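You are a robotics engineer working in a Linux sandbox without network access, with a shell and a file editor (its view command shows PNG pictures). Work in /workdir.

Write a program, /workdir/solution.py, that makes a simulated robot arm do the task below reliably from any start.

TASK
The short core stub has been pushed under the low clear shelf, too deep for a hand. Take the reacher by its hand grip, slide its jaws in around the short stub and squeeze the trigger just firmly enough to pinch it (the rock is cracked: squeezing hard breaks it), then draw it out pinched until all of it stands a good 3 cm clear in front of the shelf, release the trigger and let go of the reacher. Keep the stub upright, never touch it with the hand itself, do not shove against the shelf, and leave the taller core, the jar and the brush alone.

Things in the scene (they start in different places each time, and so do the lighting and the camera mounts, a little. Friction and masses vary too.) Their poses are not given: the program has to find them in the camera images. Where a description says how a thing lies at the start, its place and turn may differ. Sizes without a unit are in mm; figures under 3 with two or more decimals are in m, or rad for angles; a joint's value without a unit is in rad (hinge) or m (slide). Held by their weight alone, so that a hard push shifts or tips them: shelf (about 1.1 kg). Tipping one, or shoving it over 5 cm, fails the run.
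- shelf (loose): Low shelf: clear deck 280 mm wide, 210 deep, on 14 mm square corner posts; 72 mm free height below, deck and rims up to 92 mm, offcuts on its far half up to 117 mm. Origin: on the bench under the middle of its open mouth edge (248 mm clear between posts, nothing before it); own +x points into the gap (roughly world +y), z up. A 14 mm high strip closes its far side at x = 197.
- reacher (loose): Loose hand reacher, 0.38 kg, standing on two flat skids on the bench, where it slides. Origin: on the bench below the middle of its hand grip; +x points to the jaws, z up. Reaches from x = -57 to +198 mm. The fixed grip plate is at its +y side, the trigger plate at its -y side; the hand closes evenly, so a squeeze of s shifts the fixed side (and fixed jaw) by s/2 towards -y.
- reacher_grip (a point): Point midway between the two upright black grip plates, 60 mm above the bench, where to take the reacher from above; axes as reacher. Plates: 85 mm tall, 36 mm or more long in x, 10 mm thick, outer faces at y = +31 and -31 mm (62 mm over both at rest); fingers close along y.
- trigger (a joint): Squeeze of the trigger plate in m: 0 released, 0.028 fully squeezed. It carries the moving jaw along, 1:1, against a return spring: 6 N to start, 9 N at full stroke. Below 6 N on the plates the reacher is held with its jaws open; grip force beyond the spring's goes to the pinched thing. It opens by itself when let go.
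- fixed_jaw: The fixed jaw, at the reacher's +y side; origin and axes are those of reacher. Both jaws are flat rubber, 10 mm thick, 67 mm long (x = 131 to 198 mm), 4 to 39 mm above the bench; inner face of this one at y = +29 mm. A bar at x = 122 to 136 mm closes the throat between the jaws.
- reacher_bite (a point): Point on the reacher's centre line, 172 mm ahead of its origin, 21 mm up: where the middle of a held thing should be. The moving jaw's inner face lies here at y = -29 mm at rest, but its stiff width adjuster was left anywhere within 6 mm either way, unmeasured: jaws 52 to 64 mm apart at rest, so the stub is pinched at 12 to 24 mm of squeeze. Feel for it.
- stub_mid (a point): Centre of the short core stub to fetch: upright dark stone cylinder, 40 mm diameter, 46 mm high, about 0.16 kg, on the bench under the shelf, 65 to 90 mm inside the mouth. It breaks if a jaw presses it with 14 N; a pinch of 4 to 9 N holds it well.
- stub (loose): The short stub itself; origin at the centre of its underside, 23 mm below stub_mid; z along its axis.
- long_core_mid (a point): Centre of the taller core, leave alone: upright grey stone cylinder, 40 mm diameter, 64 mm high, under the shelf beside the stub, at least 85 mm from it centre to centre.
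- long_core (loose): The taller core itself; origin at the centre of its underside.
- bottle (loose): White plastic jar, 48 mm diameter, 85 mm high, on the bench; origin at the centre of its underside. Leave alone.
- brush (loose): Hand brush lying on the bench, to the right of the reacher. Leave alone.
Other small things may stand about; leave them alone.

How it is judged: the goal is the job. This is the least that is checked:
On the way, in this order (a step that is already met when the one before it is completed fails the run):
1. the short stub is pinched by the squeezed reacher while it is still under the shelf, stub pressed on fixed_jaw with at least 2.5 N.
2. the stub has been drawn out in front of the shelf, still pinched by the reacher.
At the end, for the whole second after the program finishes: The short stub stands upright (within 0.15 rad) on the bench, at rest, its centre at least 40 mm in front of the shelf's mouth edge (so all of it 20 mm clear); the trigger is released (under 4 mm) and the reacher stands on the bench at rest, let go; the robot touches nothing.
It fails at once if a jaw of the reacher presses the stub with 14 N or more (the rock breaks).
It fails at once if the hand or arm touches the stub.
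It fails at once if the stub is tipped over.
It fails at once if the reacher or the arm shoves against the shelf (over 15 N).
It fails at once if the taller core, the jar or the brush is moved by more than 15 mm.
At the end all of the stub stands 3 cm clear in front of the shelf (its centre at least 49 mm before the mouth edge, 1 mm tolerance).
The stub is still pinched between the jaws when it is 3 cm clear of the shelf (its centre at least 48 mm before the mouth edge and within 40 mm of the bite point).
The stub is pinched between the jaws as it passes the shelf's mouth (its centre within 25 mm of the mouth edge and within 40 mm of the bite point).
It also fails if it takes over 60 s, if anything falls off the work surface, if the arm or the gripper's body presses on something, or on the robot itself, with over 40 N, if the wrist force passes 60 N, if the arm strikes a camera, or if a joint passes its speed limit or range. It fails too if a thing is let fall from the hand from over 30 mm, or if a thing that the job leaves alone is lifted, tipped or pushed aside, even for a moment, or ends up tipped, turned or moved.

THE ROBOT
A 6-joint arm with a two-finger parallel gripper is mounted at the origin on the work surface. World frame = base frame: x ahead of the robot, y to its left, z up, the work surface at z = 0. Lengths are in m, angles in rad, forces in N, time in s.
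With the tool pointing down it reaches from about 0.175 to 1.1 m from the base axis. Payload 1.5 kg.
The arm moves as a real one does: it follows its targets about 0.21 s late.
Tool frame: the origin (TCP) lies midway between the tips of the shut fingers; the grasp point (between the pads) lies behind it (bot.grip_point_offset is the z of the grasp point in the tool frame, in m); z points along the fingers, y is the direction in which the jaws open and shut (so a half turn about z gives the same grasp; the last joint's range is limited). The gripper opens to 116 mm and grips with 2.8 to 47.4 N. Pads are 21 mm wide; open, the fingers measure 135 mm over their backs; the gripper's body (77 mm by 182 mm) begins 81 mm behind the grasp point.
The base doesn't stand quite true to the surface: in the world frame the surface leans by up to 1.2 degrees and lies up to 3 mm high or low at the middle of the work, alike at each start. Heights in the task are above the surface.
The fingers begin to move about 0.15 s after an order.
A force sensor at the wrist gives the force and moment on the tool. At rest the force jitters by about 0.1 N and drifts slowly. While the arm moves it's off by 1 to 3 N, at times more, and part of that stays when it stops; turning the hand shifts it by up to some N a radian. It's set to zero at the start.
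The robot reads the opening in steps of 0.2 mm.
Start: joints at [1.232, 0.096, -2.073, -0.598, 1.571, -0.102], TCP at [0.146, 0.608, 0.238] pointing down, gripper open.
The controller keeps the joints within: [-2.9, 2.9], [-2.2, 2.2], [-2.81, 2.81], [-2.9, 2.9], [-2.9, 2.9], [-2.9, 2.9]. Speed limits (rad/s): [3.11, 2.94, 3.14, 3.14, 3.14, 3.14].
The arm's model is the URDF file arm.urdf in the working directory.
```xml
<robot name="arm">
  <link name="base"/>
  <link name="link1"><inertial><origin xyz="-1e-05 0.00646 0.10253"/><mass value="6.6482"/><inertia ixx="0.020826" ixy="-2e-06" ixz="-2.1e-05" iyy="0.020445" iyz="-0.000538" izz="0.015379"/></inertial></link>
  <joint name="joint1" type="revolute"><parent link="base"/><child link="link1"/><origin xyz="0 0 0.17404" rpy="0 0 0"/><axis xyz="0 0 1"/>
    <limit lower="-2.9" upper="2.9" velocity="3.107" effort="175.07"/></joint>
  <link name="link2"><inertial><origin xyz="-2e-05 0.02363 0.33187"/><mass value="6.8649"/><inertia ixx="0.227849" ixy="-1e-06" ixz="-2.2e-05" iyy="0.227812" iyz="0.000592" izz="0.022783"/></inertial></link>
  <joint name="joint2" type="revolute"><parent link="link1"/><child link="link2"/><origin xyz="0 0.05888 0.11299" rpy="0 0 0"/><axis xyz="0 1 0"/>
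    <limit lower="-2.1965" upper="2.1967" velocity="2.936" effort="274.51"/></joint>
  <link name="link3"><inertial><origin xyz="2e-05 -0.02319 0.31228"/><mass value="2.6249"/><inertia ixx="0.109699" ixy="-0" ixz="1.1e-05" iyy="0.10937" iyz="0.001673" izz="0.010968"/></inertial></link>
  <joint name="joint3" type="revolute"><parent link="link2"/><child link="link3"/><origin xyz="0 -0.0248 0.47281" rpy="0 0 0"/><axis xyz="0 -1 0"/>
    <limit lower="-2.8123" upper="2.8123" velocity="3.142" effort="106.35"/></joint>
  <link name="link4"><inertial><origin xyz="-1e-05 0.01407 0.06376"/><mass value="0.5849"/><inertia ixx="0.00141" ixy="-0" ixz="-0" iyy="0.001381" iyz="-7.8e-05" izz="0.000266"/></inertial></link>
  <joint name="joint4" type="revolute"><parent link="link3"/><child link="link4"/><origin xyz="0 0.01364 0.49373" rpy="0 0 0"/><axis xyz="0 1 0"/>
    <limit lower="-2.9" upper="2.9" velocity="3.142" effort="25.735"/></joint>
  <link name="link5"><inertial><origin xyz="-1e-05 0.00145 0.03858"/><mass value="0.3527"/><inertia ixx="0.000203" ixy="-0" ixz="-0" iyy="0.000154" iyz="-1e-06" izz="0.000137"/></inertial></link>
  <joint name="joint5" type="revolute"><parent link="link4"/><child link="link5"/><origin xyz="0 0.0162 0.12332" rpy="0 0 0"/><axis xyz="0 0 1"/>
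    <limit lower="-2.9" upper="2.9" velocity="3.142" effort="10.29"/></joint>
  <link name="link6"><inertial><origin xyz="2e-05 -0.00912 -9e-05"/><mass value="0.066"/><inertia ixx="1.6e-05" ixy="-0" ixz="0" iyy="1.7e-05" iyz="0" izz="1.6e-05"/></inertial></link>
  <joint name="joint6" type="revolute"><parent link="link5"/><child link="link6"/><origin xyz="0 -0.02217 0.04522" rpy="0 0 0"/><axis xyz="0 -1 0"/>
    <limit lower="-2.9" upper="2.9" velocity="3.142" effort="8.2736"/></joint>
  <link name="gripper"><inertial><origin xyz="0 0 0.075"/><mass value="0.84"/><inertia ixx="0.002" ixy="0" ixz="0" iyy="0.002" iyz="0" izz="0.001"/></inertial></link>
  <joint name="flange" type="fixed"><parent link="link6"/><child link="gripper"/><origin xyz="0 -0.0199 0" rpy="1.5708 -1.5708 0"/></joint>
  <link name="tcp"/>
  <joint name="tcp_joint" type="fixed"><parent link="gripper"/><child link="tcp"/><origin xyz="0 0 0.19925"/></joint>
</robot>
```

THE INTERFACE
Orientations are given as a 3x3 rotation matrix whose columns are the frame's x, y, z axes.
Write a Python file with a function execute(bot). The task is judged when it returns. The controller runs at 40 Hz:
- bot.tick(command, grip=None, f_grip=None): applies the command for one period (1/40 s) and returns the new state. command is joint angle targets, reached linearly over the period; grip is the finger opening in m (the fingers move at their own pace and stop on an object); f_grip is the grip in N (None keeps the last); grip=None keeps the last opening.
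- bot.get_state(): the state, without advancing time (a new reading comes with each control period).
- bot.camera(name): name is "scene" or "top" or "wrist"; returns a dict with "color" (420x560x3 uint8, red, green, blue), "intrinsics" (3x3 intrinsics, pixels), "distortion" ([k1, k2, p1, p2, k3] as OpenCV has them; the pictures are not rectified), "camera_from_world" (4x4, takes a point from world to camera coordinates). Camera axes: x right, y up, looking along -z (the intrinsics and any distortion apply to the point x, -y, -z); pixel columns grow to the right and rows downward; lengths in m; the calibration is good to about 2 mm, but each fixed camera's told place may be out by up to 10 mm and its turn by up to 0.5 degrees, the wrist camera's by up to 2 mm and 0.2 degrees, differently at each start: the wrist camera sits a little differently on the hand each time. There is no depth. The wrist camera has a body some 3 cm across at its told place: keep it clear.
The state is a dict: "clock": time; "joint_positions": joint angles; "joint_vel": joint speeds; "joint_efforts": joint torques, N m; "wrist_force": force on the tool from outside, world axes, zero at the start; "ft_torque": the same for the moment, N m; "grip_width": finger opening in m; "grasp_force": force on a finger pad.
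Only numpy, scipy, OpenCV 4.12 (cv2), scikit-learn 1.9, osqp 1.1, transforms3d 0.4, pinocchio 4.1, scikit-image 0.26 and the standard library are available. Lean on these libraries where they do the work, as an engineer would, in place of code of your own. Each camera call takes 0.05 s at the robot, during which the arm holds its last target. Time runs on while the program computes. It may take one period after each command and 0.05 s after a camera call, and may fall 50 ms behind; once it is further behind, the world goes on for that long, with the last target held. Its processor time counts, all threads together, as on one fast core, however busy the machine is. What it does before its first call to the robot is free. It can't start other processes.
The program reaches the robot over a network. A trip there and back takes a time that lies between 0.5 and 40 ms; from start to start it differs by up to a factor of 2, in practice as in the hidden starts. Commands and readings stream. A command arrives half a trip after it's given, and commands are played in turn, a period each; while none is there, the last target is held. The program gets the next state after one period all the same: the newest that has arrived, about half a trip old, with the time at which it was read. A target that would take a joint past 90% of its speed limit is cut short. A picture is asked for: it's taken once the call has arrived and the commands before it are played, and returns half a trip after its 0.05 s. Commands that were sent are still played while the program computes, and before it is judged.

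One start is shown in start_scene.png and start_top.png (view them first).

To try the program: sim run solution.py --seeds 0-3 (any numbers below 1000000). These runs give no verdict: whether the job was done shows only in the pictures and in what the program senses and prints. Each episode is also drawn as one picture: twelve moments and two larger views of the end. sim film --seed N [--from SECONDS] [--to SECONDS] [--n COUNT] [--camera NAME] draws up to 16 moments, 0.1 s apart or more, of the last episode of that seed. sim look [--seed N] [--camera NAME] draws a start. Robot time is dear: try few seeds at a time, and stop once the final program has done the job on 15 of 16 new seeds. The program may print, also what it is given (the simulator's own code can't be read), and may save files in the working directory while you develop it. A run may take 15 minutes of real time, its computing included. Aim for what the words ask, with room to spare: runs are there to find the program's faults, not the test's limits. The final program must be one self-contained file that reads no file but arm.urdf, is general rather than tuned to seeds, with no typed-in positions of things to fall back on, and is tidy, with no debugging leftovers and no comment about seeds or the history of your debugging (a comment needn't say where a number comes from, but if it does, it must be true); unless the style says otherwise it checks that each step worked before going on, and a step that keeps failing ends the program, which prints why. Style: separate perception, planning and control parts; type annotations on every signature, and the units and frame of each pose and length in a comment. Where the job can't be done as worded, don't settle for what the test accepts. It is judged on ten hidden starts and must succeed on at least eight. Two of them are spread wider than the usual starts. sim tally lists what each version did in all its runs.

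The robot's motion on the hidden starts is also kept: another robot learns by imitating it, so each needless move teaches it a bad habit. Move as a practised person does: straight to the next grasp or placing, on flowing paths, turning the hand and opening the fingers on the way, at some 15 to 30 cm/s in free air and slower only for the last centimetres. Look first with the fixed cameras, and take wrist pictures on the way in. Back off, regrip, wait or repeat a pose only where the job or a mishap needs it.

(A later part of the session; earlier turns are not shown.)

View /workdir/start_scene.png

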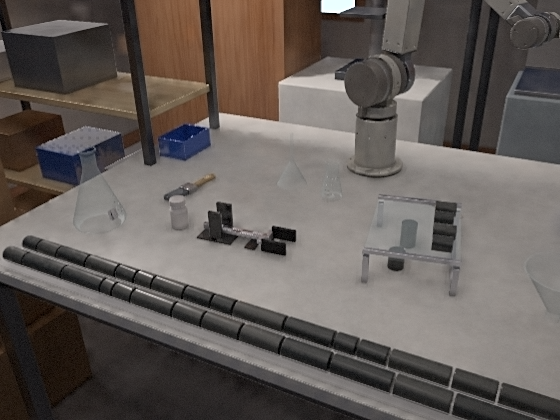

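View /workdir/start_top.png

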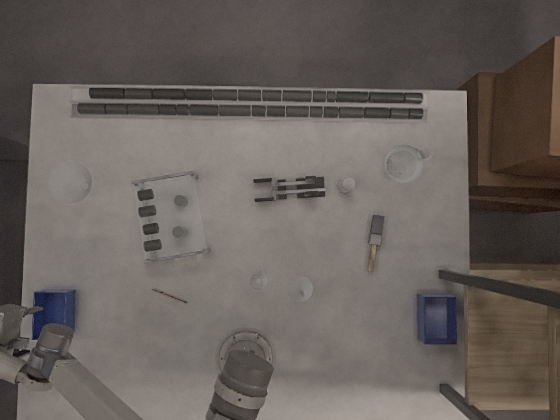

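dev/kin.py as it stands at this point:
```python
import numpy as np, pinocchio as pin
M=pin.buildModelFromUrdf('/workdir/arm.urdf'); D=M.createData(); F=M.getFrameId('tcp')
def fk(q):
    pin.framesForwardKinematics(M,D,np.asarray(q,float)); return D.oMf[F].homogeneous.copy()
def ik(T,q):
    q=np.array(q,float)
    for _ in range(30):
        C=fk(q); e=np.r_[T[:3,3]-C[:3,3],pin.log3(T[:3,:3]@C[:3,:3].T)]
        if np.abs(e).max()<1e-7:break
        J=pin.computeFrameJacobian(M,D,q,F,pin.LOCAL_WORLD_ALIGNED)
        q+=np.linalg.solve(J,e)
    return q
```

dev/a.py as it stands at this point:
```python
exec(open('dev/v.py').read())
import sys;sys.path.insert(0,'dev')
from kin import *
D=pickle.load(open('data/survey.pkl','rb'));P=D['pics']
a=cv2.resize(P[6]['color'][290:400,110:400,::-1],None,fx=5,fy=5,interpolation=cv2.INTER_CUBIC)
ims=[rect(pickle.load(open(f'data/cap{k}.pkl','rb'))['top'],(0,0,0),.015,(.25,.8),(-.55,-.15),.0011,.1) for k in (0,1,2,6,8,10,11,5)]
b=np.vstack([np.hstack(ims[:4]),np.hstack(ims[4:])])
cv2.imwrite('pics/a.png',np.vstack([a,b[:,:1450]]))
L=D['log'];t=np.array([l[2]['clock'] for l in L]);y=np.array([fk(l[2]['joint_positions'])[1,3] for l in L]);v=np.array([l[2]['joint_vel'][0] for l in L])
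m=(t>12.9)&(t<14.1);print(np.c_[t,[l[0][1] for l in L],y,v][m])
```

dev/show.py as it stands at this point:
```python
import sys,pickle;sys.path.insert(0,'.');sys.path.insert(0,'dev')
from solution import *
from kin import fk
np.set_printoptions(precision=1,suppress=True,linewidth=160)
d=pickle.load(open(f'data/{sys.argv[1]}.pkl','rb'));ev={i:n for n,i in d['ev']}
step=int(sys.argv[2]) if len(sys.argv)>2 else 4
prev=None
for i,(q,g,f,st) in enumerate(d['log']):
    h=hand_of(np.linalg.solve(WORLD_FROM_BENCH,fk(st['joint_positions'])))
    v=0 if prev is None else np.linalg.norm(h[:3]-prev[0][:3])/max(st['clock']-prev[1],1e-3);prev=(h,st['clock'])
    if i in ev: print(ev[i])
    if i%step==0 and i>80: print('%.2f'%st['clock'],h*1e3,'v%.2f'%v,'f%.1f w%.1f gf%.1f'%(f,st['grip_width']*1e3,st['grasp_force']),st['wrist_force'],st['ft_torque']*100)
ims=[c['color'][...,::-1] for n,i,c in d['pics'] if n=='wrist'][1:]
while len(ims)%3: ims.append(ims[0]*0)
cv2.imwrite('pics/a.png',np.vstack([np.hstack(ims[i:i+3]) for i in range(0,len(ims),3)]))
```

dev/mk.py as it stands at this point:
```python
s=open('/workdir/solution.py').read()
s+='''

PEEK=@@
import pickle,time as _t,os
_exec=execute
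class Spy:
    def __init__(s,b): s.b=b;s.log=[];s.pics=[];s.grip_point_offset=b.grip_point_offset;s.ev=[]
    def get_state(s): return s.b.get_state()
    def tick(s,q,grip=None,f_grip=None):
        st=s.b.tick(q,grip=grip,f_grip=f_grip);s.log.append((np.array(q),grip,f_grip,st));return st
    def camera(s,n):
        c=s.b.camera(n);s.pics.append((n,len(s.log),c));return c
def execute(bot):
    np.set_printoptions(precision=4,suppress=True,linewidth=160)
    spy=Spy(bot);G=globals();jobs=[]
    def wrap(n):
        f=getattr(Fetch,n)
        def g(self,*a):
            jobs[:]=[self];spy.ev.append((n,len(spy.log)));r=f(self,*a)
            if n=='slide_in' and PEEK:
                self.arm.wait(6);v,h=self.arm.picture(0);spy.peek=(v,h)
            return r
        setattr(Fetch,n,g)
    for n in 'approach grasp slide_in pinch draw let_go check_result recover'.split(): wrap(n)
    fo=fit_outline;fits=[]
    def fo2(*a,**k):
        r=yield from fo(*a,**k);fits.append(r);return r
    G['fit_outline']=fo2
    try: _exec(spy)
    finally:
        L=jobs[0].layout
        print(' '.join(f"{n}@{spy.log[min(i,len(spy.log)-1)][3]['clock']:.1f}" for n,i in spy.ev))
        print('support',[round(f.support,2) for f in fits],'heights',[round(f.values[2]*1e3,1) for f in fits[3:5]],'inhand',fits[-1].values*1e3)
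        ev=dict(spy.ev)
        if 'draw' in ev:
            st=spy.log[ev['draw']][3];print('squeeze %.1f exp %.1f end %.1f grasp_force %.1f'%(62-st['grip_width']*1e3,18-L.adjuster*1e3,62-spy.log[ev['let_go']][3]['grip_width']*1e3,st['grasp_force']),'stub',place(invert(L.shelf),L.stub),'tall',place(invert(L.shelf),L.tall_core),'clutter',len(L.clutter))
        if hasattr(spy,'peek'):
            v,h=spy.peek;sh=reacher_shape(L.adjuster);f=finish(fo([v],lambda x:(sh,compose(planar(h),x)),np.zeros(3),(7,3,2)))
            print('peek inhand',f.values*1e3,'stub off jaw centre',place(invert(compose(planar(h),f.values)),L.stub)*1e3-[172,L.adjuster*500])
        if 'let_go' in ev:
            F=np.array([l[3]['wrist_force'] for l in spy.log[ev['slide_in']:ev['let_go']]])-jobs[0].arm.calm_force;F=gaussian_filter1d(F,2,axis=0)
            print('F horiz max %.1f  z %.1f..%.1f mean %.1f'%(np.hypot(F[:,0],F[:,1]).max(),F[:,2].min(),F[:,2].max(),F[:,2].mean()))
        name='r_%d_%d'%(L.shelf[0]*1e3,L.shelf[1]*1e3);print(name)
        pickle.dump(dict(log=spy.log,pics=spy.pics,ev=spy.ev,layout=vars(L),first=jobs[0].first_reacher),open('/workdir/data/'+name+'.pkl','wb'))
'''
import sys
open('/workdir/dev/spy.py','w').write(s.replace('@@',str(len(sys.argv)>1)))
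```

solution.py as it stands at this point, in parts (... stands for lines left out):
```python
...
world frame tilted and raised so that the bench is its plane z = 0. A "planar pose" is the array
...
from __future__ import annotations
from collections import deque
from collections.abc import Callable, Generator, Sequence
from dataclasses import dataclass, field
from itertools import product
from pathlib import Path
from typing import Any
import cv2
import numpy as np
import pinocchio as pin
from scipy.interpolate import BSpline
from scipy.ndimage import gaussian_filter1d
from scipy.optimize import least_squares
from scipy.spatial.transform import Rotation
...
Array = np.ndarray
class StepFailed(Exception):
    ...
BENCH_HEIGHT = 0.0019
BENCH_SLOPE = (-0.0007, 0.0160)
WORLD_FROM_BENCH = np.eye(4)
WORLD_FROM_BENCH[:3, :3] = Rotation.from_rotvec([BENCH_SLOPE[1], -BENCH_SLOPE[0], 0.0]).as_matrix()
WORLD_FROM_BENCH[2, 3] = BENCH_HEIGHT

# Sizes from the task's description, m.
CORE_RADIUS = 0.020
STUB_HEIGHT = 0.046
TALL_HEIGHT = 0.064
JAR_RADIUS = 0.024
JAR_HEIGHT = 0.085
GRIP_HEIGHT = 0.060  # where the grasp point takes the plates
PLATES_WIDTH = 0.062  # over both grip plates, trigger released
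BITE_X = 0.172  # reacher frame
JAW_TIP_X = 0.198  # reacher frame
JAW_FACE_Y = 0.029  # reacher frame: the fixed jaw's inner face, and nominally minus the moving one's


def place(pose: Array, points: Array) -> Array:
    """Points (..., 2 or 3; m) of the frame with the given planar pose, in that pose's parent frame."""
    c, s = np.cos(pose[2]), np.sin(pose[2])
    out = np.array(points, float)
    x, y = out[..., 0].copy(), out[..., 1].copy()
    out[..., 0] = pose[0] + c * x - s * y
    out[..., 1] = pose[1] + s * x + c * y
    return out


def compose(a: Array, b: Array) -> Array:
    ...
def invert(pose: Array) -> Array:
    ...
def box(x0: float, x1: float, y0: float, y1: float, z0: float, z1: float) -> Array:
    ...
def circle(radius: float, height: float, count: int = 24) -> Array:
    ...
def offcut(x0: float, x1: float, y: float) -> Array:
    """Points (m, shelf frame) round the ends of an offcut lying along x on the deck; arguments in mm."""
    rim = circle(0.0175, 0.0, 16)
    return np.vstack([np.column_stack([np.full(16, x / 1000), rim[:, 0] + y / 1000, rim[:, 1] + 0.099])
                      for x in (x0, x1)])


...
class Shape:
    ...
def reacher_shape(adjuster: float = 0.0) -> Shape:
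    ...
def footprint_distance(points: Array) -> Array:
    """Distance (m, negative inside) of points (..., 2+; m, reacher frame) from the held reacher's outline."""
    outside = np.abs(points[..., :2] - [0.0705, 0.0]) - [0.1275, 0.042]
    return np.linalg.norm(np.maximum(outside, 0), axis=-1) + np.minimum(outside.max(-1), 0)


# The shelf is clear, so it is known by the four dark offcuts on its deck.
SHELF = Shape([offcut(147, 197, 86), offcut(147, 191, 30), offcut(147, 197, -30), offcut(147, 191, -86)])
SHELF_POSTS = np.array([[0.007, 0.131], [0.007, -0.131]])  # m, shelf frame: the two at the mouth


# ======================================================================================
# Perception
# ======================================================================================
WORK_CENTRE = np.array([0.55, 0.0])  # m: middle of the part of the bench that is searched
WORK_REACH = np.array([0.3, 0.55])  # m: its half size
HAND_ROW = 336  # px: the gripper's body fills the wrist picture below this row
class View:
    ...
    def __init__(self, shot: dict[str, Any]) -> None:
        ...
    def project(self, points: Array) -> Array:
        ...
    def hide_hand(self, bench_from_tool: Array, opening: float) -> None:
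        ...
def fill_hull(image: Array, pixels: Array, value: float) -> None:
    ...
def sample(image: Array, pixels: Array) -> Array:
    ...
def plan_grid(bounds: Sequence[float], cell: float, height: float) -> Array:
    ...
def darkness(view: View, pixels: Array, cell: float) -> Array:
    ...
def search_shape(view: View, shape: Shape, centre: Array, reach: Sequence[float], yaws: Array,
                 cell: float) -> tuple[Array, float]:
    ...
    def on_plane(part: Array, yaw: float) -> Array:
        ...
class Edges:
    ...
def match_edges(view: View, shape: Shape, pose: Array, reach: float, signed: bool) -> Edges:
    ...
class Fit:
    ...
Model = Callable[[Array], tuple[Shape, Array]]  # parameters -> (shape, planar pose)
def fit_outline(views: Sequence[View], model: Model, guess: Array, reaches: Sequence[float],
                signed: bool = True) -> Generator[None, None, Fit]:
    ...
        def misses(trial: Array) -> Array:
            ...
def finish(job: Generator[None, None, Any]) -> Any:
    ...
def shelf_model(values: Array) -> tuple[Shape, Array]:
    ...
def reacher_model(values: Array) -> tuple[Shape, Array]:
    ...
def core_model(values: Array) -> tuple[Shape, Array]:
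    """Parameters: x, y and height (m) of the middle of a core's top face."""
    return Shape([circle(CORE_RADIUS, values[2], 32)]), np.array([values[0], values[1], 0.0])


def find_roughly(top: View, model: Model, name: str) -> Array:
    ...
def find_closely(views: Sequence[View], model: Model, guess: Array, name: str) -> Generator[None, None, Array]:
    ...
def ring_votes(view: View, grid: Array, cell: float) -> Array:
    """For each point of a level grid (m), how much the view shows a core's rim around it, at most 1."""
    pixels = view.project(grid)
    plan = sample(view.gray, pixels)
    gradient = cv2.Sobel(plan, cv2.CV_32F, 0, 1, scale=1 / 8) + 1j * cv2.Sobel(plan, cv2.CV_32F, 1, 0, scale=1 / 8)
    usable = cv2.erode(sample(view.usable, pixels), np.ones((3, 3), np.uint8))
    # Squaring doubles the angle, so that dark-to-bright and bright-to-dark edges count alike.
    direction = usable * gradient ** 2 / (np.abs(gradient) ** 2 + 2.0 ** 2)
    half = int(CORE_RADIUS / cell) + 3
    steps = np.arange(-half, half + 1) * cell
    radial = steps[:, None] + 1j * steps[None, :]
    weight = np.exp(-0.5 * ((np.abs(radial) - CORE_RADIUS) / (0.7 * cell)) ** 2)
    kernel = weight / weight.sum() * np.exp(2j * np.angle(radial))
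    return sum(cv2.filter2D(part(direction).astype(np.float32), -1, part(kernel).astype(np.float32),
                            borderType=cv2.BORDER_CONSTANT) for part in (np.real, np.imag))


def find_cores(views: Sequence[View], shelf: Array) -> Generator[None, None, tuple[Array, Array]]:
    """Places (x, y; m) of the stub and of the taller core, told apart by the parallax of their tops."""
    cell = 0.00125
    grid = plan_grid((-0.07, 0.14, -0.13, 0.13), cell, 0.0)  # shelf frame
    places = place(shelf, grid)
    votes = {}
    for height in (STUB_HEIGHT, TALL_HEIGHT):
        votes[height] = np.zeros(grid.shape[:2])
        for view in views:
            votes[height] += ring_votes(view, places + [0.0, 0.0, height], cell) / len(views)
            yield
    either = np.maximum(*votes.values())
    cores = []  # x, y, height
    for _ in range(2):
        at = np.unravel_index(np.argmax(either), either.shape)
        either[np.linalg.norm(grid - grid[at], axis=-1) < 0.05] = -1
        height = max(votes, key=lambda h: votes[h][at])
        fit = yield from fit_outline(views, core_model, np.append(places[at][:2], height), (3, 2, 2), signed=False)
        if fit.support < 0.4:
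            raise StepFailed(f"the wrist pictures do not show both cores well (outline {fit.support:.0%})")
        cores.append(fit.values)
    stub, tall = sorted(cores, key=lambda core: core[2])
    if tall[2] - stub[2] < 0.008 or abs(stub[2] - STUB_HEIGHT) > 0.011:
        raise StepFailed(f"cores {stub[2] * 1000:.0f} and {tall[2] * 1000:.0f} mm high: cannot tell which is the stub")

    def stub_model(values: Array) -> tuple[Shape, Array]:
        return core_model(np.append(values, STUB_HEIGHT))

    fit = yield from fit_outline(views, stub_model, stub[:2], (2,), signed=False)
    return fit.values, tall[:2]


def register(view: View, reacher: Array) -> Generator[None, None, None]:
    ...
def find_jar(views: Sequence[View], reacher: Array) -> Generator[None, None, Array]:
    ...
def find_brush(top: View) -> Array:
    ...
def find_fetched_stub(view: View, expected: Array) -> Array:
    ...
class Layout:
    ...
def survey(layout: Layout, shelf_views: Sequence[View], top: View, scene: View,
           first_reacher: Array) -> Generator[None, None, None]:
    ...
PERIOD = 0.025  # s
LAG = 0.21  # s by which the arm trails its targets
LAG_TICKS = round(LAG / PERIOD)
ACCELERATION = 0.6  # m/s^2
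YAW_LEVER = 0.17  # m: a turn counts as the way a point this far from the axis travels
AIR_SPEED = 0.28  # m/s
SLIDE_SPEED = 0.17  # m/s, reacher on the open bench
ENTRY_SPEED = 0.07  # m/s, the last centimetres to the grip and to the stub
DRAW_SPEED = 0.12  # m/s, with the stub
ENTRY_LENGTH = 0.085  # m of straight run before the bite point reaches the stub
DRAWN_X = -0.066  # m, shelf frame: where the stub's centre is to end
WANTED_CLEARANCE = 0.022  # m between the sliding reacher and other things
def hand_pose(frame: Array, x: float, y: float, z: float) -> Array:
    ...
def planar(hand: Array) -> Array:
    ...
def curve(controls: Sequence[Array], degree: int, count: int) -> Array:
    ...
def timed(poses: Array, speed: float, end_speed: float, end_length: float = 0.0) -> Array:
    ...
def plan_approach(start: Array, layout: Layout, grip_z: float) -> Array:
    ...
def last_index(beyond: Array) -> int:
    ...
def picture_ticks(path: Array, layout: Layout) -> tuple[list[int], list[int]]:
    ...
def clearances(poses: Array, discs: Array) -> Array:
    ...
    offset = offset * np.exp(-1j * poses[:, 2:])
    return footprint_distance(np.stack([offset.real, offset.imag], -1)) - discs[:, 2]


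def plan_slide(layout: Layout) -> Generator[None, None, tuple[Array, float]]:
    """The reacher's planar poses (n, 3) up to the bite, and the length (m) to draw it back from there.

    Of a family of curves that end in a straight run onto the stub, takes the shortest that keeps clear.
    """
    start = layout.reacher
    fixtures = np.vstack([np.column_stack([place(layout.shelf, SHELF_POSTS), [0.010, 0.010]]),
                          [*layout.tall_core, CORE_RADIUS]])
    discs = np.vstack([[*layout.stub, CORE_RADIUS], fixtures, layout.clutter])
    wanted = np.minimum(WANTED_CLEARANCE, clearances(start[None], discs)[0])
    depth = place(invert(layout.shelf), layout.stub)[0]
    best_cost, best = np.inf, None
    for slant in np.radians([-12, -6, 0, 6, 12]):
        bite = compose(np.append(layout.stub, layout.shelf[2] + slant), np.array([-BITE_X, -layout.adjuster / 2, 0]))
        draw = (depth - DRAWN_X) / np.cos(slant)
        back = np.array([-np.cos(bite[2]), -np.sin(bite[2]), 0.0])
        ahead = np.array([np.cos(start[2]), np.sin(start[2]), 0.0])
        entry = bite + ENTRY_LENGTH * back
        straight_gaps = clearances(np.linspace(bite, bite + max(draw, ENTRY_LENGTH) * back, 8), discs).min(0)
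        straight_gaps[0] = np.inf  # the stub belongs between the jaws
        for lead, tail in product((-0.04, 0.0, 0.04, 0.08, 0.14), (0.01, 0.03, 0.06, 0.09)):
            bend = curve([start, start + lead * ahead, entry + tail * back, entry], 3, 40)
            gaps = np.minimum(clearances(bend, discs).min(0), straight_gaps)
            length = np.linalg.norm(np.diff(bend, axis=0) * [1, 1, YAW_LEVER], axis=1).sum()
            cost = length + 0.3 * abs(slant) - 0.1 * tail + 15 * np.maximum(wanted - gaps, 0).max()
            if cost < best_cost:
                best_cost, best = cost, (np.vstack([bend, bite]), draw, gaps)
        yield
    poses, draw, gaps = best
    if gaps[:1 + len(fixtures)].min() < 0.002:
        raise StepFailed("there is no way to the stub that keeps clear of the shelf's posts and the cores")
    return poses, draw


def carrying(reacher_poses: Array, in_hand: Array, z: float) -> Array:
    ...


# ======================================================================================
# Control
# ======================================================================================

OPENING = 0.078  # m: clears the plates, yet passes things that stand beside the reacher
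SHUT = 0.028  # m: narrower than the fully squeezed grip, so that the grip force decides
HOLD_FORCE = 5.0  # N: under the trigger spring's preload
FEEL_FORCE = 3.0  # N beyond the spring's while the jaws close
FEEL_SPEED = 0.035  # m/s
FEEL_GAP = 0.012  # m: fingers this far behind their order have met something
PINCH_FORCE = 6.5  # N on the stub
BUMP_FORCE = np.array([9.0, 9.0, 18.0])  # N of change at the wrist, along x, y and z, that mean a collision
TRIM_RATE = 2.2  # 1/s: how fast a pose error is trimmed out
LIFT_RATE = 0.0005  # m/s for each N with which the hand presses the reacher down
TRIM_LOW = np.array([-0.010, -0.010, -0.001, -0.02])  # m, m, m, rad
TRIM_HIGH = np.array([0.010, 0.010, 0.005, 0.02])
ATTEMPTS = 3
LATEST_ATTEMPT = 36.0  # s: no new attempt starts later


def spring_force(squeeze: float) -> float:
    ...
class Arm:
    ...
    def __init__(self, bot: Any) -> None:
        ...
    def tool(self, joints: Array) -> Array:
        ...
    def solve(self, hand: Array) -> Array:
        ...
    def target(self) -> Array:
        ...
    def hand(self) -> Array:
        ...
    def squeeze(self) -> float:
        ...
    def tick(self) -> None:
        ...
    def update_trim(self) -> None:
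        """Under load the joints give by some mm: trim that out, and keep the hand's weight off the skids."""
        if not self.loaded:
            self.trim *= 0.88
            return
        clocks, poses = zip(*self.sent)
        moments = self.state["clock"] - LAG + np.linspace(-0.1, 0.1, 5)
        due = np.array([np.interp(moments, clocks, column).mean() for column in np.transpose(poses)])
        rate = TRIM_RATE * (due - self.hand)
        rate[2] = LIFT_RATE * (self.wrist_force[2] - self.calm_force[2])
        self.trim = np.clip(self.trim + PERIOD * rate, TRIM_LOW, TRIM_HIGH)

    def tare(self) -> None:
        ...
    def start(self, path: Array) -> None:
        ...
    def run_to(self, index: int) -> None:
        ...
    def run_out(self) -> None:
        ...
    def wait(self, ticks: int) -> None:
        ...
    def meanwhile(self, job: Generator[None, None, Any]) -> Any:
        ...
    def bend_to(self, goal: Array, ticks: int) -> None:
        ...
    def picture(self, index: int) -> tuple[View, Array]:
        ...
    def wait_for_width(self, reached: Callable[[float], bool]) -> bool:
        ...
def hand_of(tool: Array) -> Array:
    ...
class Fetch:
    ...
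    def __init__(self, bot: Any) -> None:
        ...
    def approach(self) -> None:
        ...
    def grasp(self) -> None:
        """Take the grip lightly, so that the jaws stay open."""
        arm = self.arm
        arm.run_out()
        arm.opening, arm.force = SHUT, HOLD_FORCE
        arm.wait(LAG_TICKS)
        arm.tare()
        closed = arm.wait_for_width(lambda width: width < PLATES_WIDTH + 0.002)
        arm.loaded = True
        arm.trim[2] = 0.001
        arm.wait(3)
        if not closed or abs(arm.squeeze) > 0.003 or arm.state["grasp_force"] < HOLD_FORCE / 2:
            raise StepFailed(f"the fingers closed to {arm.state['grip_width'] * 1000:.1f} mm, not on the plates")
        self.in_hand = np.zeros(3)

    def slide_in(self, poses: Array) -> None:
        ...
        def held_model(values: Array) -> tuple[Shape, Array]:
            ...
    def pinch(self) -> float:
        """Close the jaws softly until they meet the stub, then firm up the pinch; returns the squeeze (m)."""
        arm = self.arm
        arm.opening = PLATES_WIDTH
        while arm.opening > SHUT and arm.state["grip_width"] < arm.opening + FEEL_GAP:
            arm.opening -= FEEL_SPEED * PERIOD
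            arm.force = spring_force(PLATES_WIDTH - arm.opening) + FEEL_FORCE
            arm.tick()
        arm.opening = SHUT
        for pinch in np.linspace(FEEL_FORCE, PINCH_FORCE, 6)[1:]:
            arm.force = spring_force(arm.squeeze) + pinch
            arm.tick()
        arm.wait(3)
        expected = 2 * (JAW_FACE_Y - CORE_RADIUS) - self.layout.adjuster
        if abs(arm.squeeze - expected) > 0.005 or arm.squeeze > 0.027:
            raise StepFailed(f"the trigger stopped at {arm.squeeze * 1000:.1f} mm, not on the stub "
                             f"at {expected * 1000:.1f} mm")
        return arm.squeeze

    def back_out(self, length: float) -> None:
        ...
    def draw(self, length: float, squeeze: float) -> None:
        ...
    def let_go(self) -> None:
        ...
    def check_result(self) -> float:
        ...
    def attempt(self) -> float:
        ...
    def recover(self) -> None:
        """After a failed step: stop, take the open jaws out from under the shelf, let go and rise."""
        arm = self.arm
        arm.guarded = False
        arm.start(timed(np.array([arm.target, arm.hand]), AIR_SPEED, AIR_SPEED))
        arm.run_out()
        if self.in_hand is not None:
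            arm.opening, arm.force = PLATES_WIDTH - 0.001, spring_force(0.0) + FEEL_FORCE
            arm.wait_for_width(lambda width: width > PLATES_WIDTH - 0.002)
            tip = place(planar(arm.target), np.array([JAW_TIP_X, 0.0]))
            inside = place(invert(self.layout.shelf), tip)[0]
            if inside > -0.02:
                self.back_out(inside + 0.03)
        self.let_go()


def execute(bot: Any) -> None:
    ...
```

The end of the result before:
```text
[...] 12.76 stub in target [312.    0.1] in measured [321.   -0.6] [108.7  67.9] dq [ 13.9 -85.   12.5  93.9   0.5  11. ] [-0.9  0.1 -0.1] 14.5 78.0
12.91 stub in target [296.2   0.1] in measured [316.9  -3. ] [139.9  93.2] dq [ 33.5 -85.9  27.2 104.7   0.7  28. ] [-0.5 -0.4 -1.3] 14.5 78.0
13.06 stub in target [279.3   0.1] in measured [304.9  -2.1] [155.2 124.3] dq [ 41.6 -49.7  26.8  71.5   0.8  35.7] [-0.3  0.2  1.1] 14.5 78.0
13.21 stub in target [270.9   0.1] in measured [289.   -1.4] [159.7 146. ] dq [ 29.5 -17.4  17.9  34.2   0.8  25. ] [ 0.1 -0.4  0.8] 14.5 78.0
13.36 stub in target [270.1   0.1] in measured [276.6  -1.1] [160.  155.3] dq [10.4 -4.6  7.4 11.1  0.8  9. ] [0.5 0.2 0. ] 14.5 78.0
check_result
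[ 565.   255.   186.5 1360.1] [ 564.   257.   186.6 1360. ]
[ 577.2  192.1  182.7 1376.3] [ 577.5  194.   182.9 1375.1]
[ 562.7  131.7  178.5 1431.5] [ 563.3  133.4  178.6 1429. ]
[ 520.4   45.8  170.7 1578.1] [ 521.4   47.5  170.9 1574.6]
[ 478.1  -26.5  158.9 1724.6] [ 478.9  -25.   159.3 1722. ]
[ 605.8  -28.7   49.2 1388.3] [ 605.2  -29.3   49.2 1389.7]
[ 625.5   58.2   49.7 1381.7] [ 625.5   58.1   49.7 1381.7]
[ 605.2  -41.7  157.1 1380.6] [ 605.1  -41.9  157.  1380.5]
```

```bash
cd /workdir; cat > dev/rp.py <<'E'
import sys,pickle,glob;sys.path.insert(0,'.');sys.path.insert(0,'dev')
from solution import *
from kin import fk
np.set_printoptions(precision=2,suppress=True,linewidth=180)
def load(f):
    d=pickle.load(open(f,'rb'));c=d['pics'][0][2];X=c['camera_from_world']@fk(d['log'][0][3]['joint_positions']);V=[]
    for n,i,c in d['pics'][3:]:
        v=View(c);v.hide_hand(np.linalg.solve(c['camera_from_world']@WORLD_FROM_BENCH,X),d['log'][i-1][3]['grip_width']);V.append(v)
    return d,V
E
cat > dev/a.py <<'E'
from rp import *
def oc(x0,x1,y,r,z):
    rim=circle(r/1e3,0,16);return np.vstack([np.column_stack([np.full(16,x/1e3),rim[:,0]+y/1e3,rim[:,1]+z/1e3]) for x in (x0,x1)])
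for f in glob.glob('data/r_*'):
    d,V=load(f);L=d['layout']
    def m(p):
        q=p[3:]*1e3;return Shape([oc(147,q[0],q[2],q[4],q[5]),oc(147,q[1],q[3],q[4],q[5]),oc(147,q[0],-q[3],q[4],q[5]),oc(147,q[1],-q[2],q[4],q[5])]),p[:3]
    r=finish(fit_outline(V[:3],m,np.r_[L['shelf'],np.array([197,191,86,30,17.5,99])/1e3],(4,3,2,2)));print(f,(r.values[:3]-L['shelf'])*1e3,r.values[3:]*1e3,r.support)
    for c,h in ((L['stub'],.046),(L['tall_core'],.064)):
        r=finish(fit_outline(V[:3],lambda p:(Shape([circle(p[3],p[2],32)]),np.r_[p[:2],0]),np.r_[c,h,.02],(3,2,2),False));print('  core',(r.values-np.r_[c,0,0])*1e3,r.support)
    def m(p):
        s=reacher_shape(p[3]);return Shape([x+[0,0,p[4]] for x in s.dark],s.bright),p[:3]
    r=finish(fit_outline(V[3:5],m,np.r_[d['first'],L['adjuster'],0],(3,2,2)));print('  reacher',r.values[3:]*1e3,r.support)
E
python3 dev/a.py; python3 dev/show.py r_453_201 3 | sed -n '/^grasp/,$p' | cut -c1-110 | head -100
```

```text
data/r_598_154.pkl [ 0.12  0.13 -0.31] [196.57 190.83  85.13  30.01  17.33  97.81] 0.8253012048192772
  core [ 0.06  0.23 43.66 19.53] 0.8229166666666666
  core [-0.02 -0.01 62.08 19.85] 0.7916666666666666
  reacher [0.66 0.64] 0.8235294117647058
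data/r_453_201.pkl [ 0.15  0.14 -0.08] [195.97 190.12  84.93  29.97  17.28  97.67] 0.8285123966942148
  core [-0.01 -0.13 42.68 19.61] 0.7604166666666666
  core [ 0.1   0.04 61.06 19.74] 0.8125
  reacher [2.72 0.55] 0.8121019108280255
data/r_579_209.pkl [ 0.11  0.24 -0.78] [196.72 190.7   85.03  30.03  17.28  97.75] 0.8240740740740741
  core [ 0.49 -0.03 43.61 19.67] 0.84375
  core [ 0.    0.11 61.82 19.81] 0.8645833333333334
  reacher [-0.58  1.38] 0.89198606271777
grasp
5.22 [ 646.6 -191.9   74.4 1882.1] v0.07 f5.0 w78.0 gf0.0 [ 0.4  0.5 -0.5] [-2.6 -0.1  0.1]
5.30 [ 646.9 -192.6   69.2 1882.1] v0.07 f5.0 w78.0 gf0.0 [-0.1  0.8 -0.7] [-2.  -0.5  1.6]
5.38 [ 647.1 -193.2   64.  1882. ] v0.07 f5.0 w78.0 gf0.0 [-0.3  1.3 -0.4] [-2.2  0.2  0.9]
5.45 [ 647.1 -193.6   58.8 1882. ] v0.07 f5.0 w78.0 gf0.0 [-0.2  0.3 -0.1] [-2.2  0.2  1.1]
5.53 [ 647.  -193.8   54.3 1881.9] v0.06 f5.0 w78.0 gf0.0 [-1.   0.6 -0. ] [-3.   1.4  1.3]
5.60 [ 646.9 -193.9   51.1 1881.9] v0.04 f5.0 w78.0 gf0.0 [-0.1  1.3  0.1] [-2.7  1.6  0.6]
5.67 [ 647.  -193.9   49.6 1881.9] v0.01 f5.0 w78.0 gf0.0 [ 0.3  0.4 -0.2] [-2.   0.6  0.3]
5.75 [ 647.1 -194.    49.1 1881.9] v0.00 f5.0 w75.8 gf0.0 [0.3 0.3 0.1] [-2.4  0.9  1. ]
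5.83 [ 647.2 -194.1   49.1 1881.9] v0.00 f5.0 w67.8 gf0.0 [0.2 0.5 0.3] [-2.3  0.4  0.7]
5.90 [ 647.3 -194.1   49.1 1881.9] v0.00 f5.0 w61.9 gf5.0 [-0.8  0.9  1.3] [ 9.3 13.2 -0.5]
slide_in
5.97 [ 647.3 -194.1   49.1 1881.9] v0.00 f5.0 w61.9 gf5.0 [-1.  1.  2.] [10.1 19.8  0.9]
6.05 [ 647.3 -194.1   49.1 1881.9] v0.00 f5.0 w61.9 gf5.0 [-1.   1.   1.9] [ 9.6 17.6  1.7]
6.12 [ 647.3 -194.1   49.1 1881.9] v0.00 f5.0 w61.9 gf5.0 [-0.9  0.9  1.8] [ 9.8 18.2  1.6]
6.20 [ 647.4 -194.1   49.1 1881.9] v0.00 f5.0 w61.9 gf5.0 [-0.8  1.   1.8] [10.  18.2  1.3]
6.28 [ 647.4 -194.1   49.1 1878.7] v0.00 f5.0 w61.9 gf5.0 [-0.3 -0.2  1. ] [-3.2  4.9  8.2]
6.35 [ 646.2 -193.7   49.3 1868.5] v0.03 f5.0 w61.9 gf5.0 [ 1.3  1.1 -1.8] [-15.2 -16.5  -2.1]
6.42 [ 641.4 -191.    49.4 1853.8] v0.10 f5.0 w61.9 gf5.0 [ 1.3 -1.2 -2.3] [-23.8 -13.8  -1.5]
6.50 [ 633.7 -184.2   49.2 1837.4] v0.15 f5.0 w61.9 gf5.0 [ 1.  -1.  -1.5] [-13.6 -15.5  -2.4]
6.58 [ 625.3 -175.3   49.2 1819.8] v0.17 f5.0 w61.9 gf5.0 [ 1.4 -0.3 -3.3] [-10.2 -12.5  -1.9]
6.65 [ 616.9 -166.    49.3 1800.5] v0.17 f5.0 w61.9 gf5.0 [-0.2 -1.  -4. ] [-11.7 -12.   -1.2]
6.72 [ 608.6 -156.6   49.3 1779.9] v0.17 f5.0 w61.9 gf5.0 [ 1.7  1.5 -3. ] [-10.6 -11.6  -1.5]
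6.80 [ 600.2 -147.1   49.3 1758.4] v0.17 f5.0 w61.9 gf5.0 [ 2.6  1.2 -2.3] [-10.3 -12.3  -1.8]
6.88 [ 591.9 -137.7   49.3 1736.3] v0.17 f5.0 w61.9 gf5.0 [ 1.2 -0.5  0.3] [ -9.4 -12.3  -2.8]
6.95 [ 583.5 -128.3   49.2 1713.9] v0.17 f5.0 w61.9 gf5.0 [ 0.9 -0.  -1.4] [ -8.9 -13.2  -2.8]
7.03 [ 575.2 -118.9   49.2 1691.3] v0.17 f5.0 w61.9 gf5.0 [ 1.   1.  -2.1] [ -8.2 -12.8  -3.3]
7.10 [ 566.9 -109.6   49.2 1668.6] v0.17 f5.0 w61.9 gf5.0 [ 0.9  0.3 -0.8] [ -8.3 -13.9  -3.9]
7.17 [ 558.6 -100.4   49.2 1646. ] v0.17 f5.0 w61.9 gf5.0 [ 1.5 -0.3 -1.7] [ -8.8 -14.6  -3.2]
7.25 [ 550.4  -91.2   49.1 1623.4] v0.16 f5.0 w61.9 gf5.0 [ 0.1 -0.9 -0.5] [ -6.7 -14.8  -4.5]
7.33 [ 542.2  -81.9   49.1 1601. ] v0.16 f5.0 w61.9 gf5.0 [-0.9 -0.3 -1.7] [ -8.2 -15.2  -4.2]
7.40 [ 534.1  -72.7   49.1 1578.8] v0.16 f5.0 w61.9 gf5.0 [ 0.2 -0.3 -1.9] [ -7.1 -16.1  -4.9]
7.47 [ 526.1  -63.4   49.1 1556.7] v0.16 f5.0 w61.9 gf5.0 [ 1.1 -1.5 -1. ] [ -8.  -16.9  -5.4]
7.55 [ 518.2  -54.1   49.1 1535. ] v0.16 f5.0 w61.9 gf5.0 [ 1.4 -0.6 -0.9] [ -6.9 -17.   -4.6]
7.62 [ 510.4  -44.7   49.1 1513.6] v0.16 f5.0 w61.9 gf5.0 [ 0.9 -1.2 -0.7] [ -7.5 -17.8  -5.2]
7.70 [ 502.8  -35.4   49.  1493.1] v0.16 f5.0 w61.9 gf5.0 [ 0.3 -0.1 -1.6] [ -6.3 -16.   -5.3]
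7.78 [ 495.7  -26.2   49.  1473.7] v0.15 f5.0 w61.9 gf5.0 [-0.7  0.3 -1.9] [ -7.1 -17.5  -4.8]
7.85 [ 489.1  -17.4   49.  1455.8] v0.14 f5.0 w61.9 gf5.0 [-1.3 -2.2 -1.4] [ -6.8 -16.   -4.4]
7.92 [ 483.3   -8.9   49.  1439.6] v0.13 f5.0 w61.9 gf5.0 [-0.5 -1.   0.1] [ -8.2 -17.7  -4.3]
8.00 [ 478.4   -0.9   49.  1425.6] v0.12 f5.0 w61.9 gf5.0 [-0.1 -0.5  0.9] [ -9.3 -12.7  -2.7]
8.07 [ 474.6    6.9   49.  1414.7] v0.11 f5.0 w61.9 gf5.0 [-0.7 -0.4  1.4] [-12.5  -7.9  -1.3]
8.22 [ 472.    20.6   49.  1404.3] v0.10 f5.0 w61.9 gf5.0 [-0.5 -1.4  1. ] [-15.9   0.4   0.2]
8.29 [ 471.8   26.3   49.  1403.5] v0.07 f5.0 w61.9 gf5.0 [-0.6 -1.5  2.9] [-27.6   6.3   1.8]
8.37 [ 471.6   31.    48.9 1402.5] v0.06 f5.0 w61.9 gf5.0 [-0.1 -2.6  5.4] [-43.5   6.8   1.2]
8.44 [ 471.4   35.6   48.9 1402.1] v0.06 f5.0 w61.9 gf5.0 [ 1.  -4.1  7.5] [-59.4  -0.3  -0.1]
8.52 [ 471.3   40.4   48.9 1402.9] v0.07 f5.0 w61.9 gf5.0 [-0.  -2.3  0.7] [-32.  -11.9  -2.3]
8.59 [ 472.    45.5   49.3 1404.7] v0.07 f5.0 w61.9 gf5.0 [ 0.1 -0.5 -3.9] [-11.2  10.5   2.3]
8.67 [ 473.7   50.3   49.5 1406.5] v0.07 f5.0 w61.9 gf5.0 [ 0.2  0.1 -2.8] [-15.3   3.5   1. ]
8.74 [ 476.2   55.1   49.7 1407.8] v0.08 f5.0 w61.9 gf5.0 [ 0.9 -0.1 -3.5] [-11.9   0.2   0.9]
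8.82 [ 478.8   59.9   49.7 1408.7] v0.07 f5.0 w61.9 gf5.0 [ 0.2 -1.1 -2.4] [-13.6  -1.7  -0.3]
8.89 [ 480.8   64.6   49.6 1409.3] v0.07 f5.0 w61.9 gf5.0 [-0.2 -0.5 -1.7] [-10.9  -2.5  -0.7]
8.97 [ 482.3   69.4   49.4 1409.6] v0.07 f5.0 w61.9 gf5.0 [-0.4 -0.8 -1.8] [-8.1 -5.7 -1.2]
9.04 [ 483.5   74.3   49.3 1409.7] v0.07 f5.0 w61.9 gf5.0 [-0.2 -0.9 -0.9] [-7.8 -8.3 -0.1]
9.12 [ 484.4   79.2   49.1 1409.8] v0.07 f5.0 w61.9 gf5.0 [ 0.1 -1.  -0.8] [-9.  -8.8 -2. ]
9.19 [ 485.1   84.1   49.  1409.8] v0.07 f5.0 w61.9 gf5.0 [ 0.5 -0.8 -1.2] [-17.3 -10.7  -3.2]
9.27 [ 485.9   89.    49.  1409.9] v0.07 f5.0 w61.9 gf5.0 [ 0.2 -1.3 -0.9] [-16.8 -10.8  -3.4]
9.34 [ 486.6   93.5   49.  1410.3] v0.06 f5.0 w61.9 gf5.0 [ 0.4 -0.4  0.8] [-15.2 -11.9  -4.3]
9.42 [ 487.    97.    49.  1410.7] v0.04 f5.0 w61.9 gf5.0 [-0.3 -0.6  0.8] [-16.4 -13.8  -3.2]
9.49 [ 487.2   98.9   49.  1410.7] v0.02 f5.0 w61.9 gf5.0 [ 0.1 -1.3  1. ] [-19.5 -16.3  -3.7]
pinch
9.62 [ 487.1  100.1   49.  1409.9] v0.01 f9.1 w60.6 gf8.9 [-3.6 -0.1  6.4] [12.2 52.9 10.8]
9.70 [ 487.1  100.3   49.  1409.6] v0.00 f9.4 w48.6 gf9.5 [-1.9 -0.   5.6] [10.3 29.4  6.9]
9.78 [ 487.1  100.3   49.  1409.4] v0.00 f9.7 w46.4 gf6.9 [ 1.3 -0.3  1.6] [  3.6 -37.4  -1. ]
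9.85 [ 487.1  100.3   49.  1408.8] v0.00 f9.9 w53.3 gf5.9 [ 1.  -0.4  2. ] [ -4.8 -38.3  -5.8]
9.93 [ 487.1  100.3   49.  1408.8] v0.00 f10.2 w56.1 gf6.8 [ 0.1 -0.5  2.8] [ -4.7 -26.1  -6. ]
10.00 [ 487.   100.4   48.9 1408.9] v0.00 f10.5 w54.6 gf9.0 [-3.6  0.4 10.8] [15.7 59.4  9.7]
10.07 [ 487.   100.4   48.9 1408.9] v0.00 f10.8 w52.4 gf9.3 [-3.5  0.3 10.7] [16.7 58.1 10.2]
10.15 [ 487.   100.4   48.9 1408.9] v0.00 f11.1 w49.7 gf9.6 [-3.5  0.4 10.8] [17.4 60.1 11.1]
10.22 [ 487.   100.4   48.9 1408.9] v0.00 f11.3 w47.1 gf10.1 [-3.9  0.3 12.5] [18.8 71.3 11.6]
10.30 [ 487.   100.4   48.9 1408.9] v0.00 f11.6 w46.0 gf11.6 [-4.1  0.3 15.2] [20.  76.5  7.8]
10.38 [ 486.8  100.4   49.  1408.8] v0.00 f11.9 w45.5 gf12.0 [1.6 1.8 4.5] [ 40.  -76.1  -4.4]
10.45 [ 486.5  100.3   49.  1409.3] v0.00 f11.5 w45.5 gf11.5 [ 1.8 -0.3  1.8] [ -1.9 -76.2 -11.3]
10.53 [ 486.   100.3   49.3 1410.5] v0.01 f13.6 w45.5 gf13.6 [ 1.1  0.2 -1.2] [  4.7 -45.4 -12.1]
10.60 [ 485.7  100.2   49.8 1411.7] v0.01 f14.3 w45.3 gf14.3 [ 0.2  0.1 -3.7] [-9.8 -9.3 -5.5]
draw
10.68 [ 486.   100.3   50.7 1412.8] v0.01 f14.3 w45.3 gf14.3 [ 0.2  0.5 -4.4] [-19.1   7.5   4.8]
10.75 [ 486.3  100.1   51.4 1412.8] v0.01 f14.3 w45.3 gf14.3 [ 0.6  0.7 -4.1] [-16.7  -0.1   2.4]
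10.82 [ 486.    99.4   51.5 1411.5] v0.01 f14.3 w45.3 gf14.3 [ 0.3  0.2 -4.1] [-17.2  -3.5  -3. ]
10.90 [ 485.4   98.1   51.2 1410.8] v0.02 f14.3 w45.3 gf14.3 [ 0.2  0.5 -3.2] [-4.6 -3.1 -1.8]
10.97 [ 484.7   95.5   50.9 1410.4] v0.04 f14.3 w45.3 gf14.3 [ 0.4  1.4 -2.9] [ 9.2 -5.9 -0.6]
11.05 [ 483.8   91.    50.6 1410. ] v0.07 f14.3 w45.3 gf14.3 [ 0.2  1.7 -1.7] [ 21.3 -10.4   0.5]
11.12 [ 483.    84.4   50.6 1409.2] v0.10 f14.3 w45.3 gf14.3 [-0.3  1.5 -2.3] [19.6 -6.4  0.4]
11.20 [ 482.1   76.5   50.7 1408.1] v0.11 f14.3 w45.3 gf14.3 [ 0.4  1.  -2.2] [11.5 -5.3 -0.1]
11.28 [ 481.    68.    50.6 1407.1] v0.12 f14.3 w45.3 gf14.3 [ 0.1  1.6 -2.4] [10.1 -4.9  0.6]
11.35 [ 479.9   59.3   50.6 1406.7] v0.12 f14.3 w45.3 gf14.3 [-0.9  0.2 -3.9] [ 9.  -4.1  1.3]
11.43 [ 478.7   50.5   50.6 1406.6] v0.12 f14.3 w45.3 gf14.3 [ 1.1  1.5 -2.5] [ 7.8 -5.8 -0.1]
11.50 [ 477.5   41.7   50.5 1406.9] v0.12 f14.3 w45.3 gf14.3 [-0.2  1.  -3.6] [ 8.7 -4.8 -0.5]
11.57 [ 476.1   32.8   50.5 1407.4] v0.12 f14.3 w45.3 gf14.3 [ 0.8  0.3 -3.2] [10.  -5.   0.6]
11.65 [ 474.7   23.9   50.4 1408. ] v0.12 f14.3 w45.3 gf14.3 [ 0.3  0.3 -3.4] [13.6 -4.7 -0.9]
11.72 [ 473.3   15.1   50.3 1408.5] v0.12 f14.3 w45.3 gf14.3 [ 0.1  1.7 -2. ] [17.  -6.5 -0.1]
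11.80 [ 471.8    6.2   50.2 1408.9] v0.12 f14.3 w45.3 gf14.3 [-0.6  0.5 -1.8] [18.2 -6.2  0.3]
11.88 [ 470.3   -2.8   50.1 1409.3] v0.12 f14.3 w45.3 gf14.3 [ 0.7  0.1 -2.2] [20.8 -7.  -0.9]
11.95 [ 468.8  -11.8   50.  1409.5] v0.12 f14.3 w45.3 gf14.3 [ 0.6  0.8 -0.5] [25.5 -7.6  0.4]
12.03 [ 467.3  -20.6   49.9 1409.5] v0.12 f14.3 w45.3 gf14.3 [ 0.1  0.6 -2.6] [26.6 -8.  -0.1]
12.10 [ 465.9  -28.8   49.8 1409. ] v0.11 f14.3 w45.3 gf14.3 [ 0.1  1.2 -2.6] [ 31.4 -10.1  -0.2]
12.18 [ 464.7  -35.6   49.8 1408.2] v0.08 f14.3 w45.3 gf14.3 [ 0.5  0.5 -2.5] [26.9 -8.5 -0.1]
12.25 [ 463.9  -40.    49.7 1407.8] v0.05 f14.3 w45.3 gf14.3 [ 0.9 -0.  -2.1] [27.7 -9.9 -1.4]
12.32 [ 463.4  -42.3   49.6 1408.3] v0.02 f14.3 w45.3 gf14.3 [ 0.5  0.5 -1.7] [ 29.1 -12.6  -2.2]
let_go
12.40 [ 463.3  -43.2   49.6 1409.2] v0.01 f14.3 w45.3 gf14.3 [ 0.5  0.8 -1.6] [ 32.1 -14.6  -4.2]
```

```bash
cd /workdir; python3 - <<'E'
s=open('solution.py').read()
def rep(a,b,n=1):
    global s
    assert s.count(a)==n,(a,s.count(a))
    s=s.replace(a,b)
rep("circle(0.0175, 0.0, 16)","circle(0.0173, 0.0, 16)");rep("rim[:, 1] + 0.099","rim[:, 1] + 0.0978")
rep("SHELF = Shape([offcut(147, 197, 86), offcut(147, 191, 30), offcut(147, 197, -30), offcut(147, 191, -86)])","SHELF = Shape([offcut(147, 196.5, 85), offcut(147, 190.6, 30), offcut(147, 196.5, -30), offcut(147, 190.6, -85)])")
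rep("""STUB_HEIGHT = 0.046
TALL_HEIGHT = 0.064
""","")
rep("""def place(pose""","""# The rims of the cores' top faces as they show in pictures, a little inside the described sizes, m.
RIM_RADIUS = 0.0197
STUB_RIM_Z = 0.0435
TALL_RIM_Z = 0.062


def place(pose""")
rep("moving one's\n\n\n","moving one's\n\n")
s=s.replace("STUB_HEIGHT","STUB_RIM_Z").replace("TALL_HEIGHT","TALL_RIM_Z")
rep("circle(CORE_RADIUS, values[2], 32)","circle(RIM_RADIUS, values[2], 32)")
rep("int(CORE_RADIUS / cell)","int(RIM_RADIUS / cell)");rep("np.abs(radial) - CORE_RADIUS","np.abs(radial) - RIM_RADIUS")
rep("> 0.011:","> 0.009:")
rep("""            length = np.linalg.norm(np.diff(bend, axis=0) * [1, 1, YAW_LEVER], axis=1).sum()
            cost = length + 0.3 * abs(slant) - 0.1 * tail + 15""","""            steps = np.diff(bend, axis=0)
            length = np.linalg.norm(steps * [1, 1, YAW_LEVER], axis=1).sum() + 3 * np.maximum(steps @ back, 0).sum()
            cost = length + 0.3 * abs(slant) - 0.35 * tail + 15""")
rep("takes the shortest that keeps clear.","takes the shortest that keeps clear,\n    preferring those that line up early, enter the shelf squarely and never back up.")
rep("[9.0, 9.0, 18.0]","[10.0, 10.0, 25.0]")
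rep("TRIM_RATE = 2.2","TRIM_RATE = 2.8")
rep("LIFT_RATE = 0.0005  # m/s for each N with which the hand presses the reacher down","""CARRIED_WEIGHT = 1.5  # N of the reacher's weight that the hand takes, so that its skids slide freely
LIFT_RATE = 0.0005  # m/s for each N that the hand takes too little
MAX_LIFT = 0.002  # m""")
rep("""        rate[2] = LIFT_RATE * (self.wrist_force[2] - self.calm_force[2])
""","""        lifting = LIFT_RATE * (self.wrist_force[2] - self.calm_force[2] + CARRIED_WEIGHT)
        rate[2] = min(lifting, rate[2] + TRIM_RATE * MAX_LIFT)
""")
rep("arm.opening, arm.force = SHUT, HOLD_FORCE","arm.opening, arm.force = HOLD_OPENING, HOLD_FORCE")
rep("        arm.opening = PLATES_WIDTH\n","")
rep("SHUT = 0.028","HOLD_OPENING = PLATES_WIDTH - 0.003  # m: the fingers are stopped by the plates before it\nSHUT = 0.028")
rep("""            arm.opening, arm.force = PLATES_WIDTH - 0.001, spring_force(0.0) + FEEL_FORCE
            arm.wait_for_width(lambda width: width > PLATES_WIDTH - 0.002)""","""            arm.opening = HOLD_OPENING
            arm.wait_for_width(lambda width: width > HOLD_OPENING - 0.001)
            arm.force = HOLD_FORCE
            arm.wait(LAG_TICKS)""")
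open('solution.py','w').write(s)
s=open('dev/mk.py').read()
rep("        name='r_","""        if 'pinch' in ev:
            o=[]
            for l in spy.log[ev['slide_in']:ev['pinch']+8]:
                h=hand_of(jobs[0].arm.tool(l[3]['joint_positions']));o.append(place(invert(compose(planar(h),fits[6].values)),L.stub)*1e3-[172,L.adjuster*500])
            o=np.array(o);print('gap %.1f lateral@60,45,35,25,10:'%(58-L.adjuster*1e3),np.round([o[np.argmin(abs(o[:,0]-x)),1] for x in (60,45,35,25,10)],1),'end',o[-1].round(1),'max close speed',round(-np.diff([l[3]['grip_width'] for l in spy.log[ev['pinch']+8:ev.get('draw',-1)]]).min()*4e4))
        name='r_""")
rep("[round(f.values[2]*1e3,1)","[round(float(f.values[2])*1e3,1)")
open('dev/mk.py','w').write(s)
E
python3 dev/mk.py peek; sim run dev/spy.py --seeds 2-5
```

```text
seed 2: ran (15.28 s)
  peaks (forces smoothed over 0.04 s; joint_speed as a share of its limit): {'wrist_N': 4.07, 'joint_speed': 0.24}
  printed:
    Done: the stub stands 47 mm clear of the shelf.
    approach@0.2 grasp@5.2 slide_in@6.0 pinch@9.7 draw@10.6 let_go@12.3 check_result@13.9
    support [0.8, 0.79, 0.78, 0.77, 0.8, 0.77, 0.62] heights [61.5, 42.8] inhand [ 0.398   0.372  -4.2119]
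    squeeze 16.7 exp 15.5 end 16.7 grasp_force 14.3 stub [ 0.077  -0.0474] tall [0.0813 0.0515] clutter 11
    peek inhand [ 0.5373  0.245  -3.2824] stub off jaw centre [-0.6951 -0.4455]
    F horiz max 2.4  z -4.0..3.4 mean -1.4
    gap 55.5 lateral@60,45,35,25,10: [ 0.2  2.2  1.2  0.3 -0.3] end [-0.8 -0.3] max close speed 35
    r_453_201
seed 3: ran (14.61 s)
  peaks (forces smoothed over 0.04 s; joint_speed as a share of its limit): {'wrist_N': 3.9, 'joint_speed': 0.22}
  printed:
    Done: the stub stands 46 mm clear of the shelf.
    approach@0.2 grasp@5.3 slide_in@6.0 pinch@8.9 draw@9.9 let_go@11.7 check_result@13.2
    support [0.83, 0.77, 0.84, 0.81, 0.7, 0.68, 0.51] heights [62.2, 43.6] inhand [0.3985 0.0123 4.2435]
    squeeze 16.9 exp 16.1 end 16.9 grasp_force 14.3 stub [ 0.0859 -0.0539] tall [0.0685 0.0483] clutter 11
    peek inhand [ 0.5154 -0.0632  3.547 ] stub off jaw centre [-0.1336  0.0314]
    F horiz max 2.6  z -4.8..1.5 mean -1.5
    gap 56.1 lateral@60,45,35,25,10: [-0.1  0.1 -0.  -0.1 -0.1] end [-0.4 -0.1] max close speed 35
    r_557_78
seed 4: ran (14.84 s)
  peaks (forces smoothed over 0.04 s; joint_speed as a share of its limit): {'wrist_N': 13.07, 'joint_speed': 0.2}
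  printed:
    Done: the stub stands 48 mm clear of the shelf.
    approach@0.2 grasp@5.3 slide_in@6.0 pinch@9.3 draw@10.1 let_go@12.0 check_result@13.4
    support [0.85, 0.78, 0.69, 0.84, 0.84, 0.8, 0.71] heights [41.1, 60.1] inhand [0.0662 0.6389 0.6721]
    squeeze 13.4 exp 12.4 end 13.6 grasp_force 13.9 stub [ 0.0891 -0.0487] tall [0.0818 0.047 ] clutter 11
    peek inhand [ 0.1935  0.5441 -1.6575] stub off jaw centre [-0.0615  0.0308]
    F horiz max 5.1  z -4.8..11.6 mean 0.4
    gap 52.4 lateral@60,45,35,25,10: [-2.   2.4  2.1  0.7  0.2] end [-0.7 -0.5] max close speed 35
    r_526_128
seed 5: ran (15.03 s)
  peaks (forces smoothed over 0.04 s; joint_speed as a share of its limit): {'wrist_N': 7.35, 'joint_speed': 0.28}
  printed:
    Done: the stub stands 48 mm clear of the shelf.
    approach@0.2 grasp@5.1 slide_in@5.8 pinch@9.5 draw@10.5 let_go@12.1 check_result@13.6
    support [0.85, 0.8, 0.79, 0.9, 0.81, 0.84, 0.54] heights [42.2, 61.4] inhand [-1.4539  0.5602 -7.4907]
    squeeze 18.9 exp 17.6 end 18.9 grasp_force 14.5 stub [0.068  0.0469] tall [ 0.0724 -0.0434] clutter 11
    peek inhand [-0.8273  0.385  -7.5856] stub off jaw centre [-0.6157  0.1447]
    F horiz max 3.1  z -3.5..6.6 mean -0.5
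    gap 57.6 lateral@60,45,35,25,10: [-2.  -2.3  0.6  2.4  1.6] end [-0.6 -0.2] max close speed 35
    r_464_188
seed 2 drawn, picture: /workdir/pics/film_22_2.png
seed 3 drawn, picture: /workdir/pics/film_22_3.png
seed 4 drawn, picture: /workdir/pics/film_22_4.png
seed 5 drawn, picture: /workdir/pics/film_22_5.png
4 run
```

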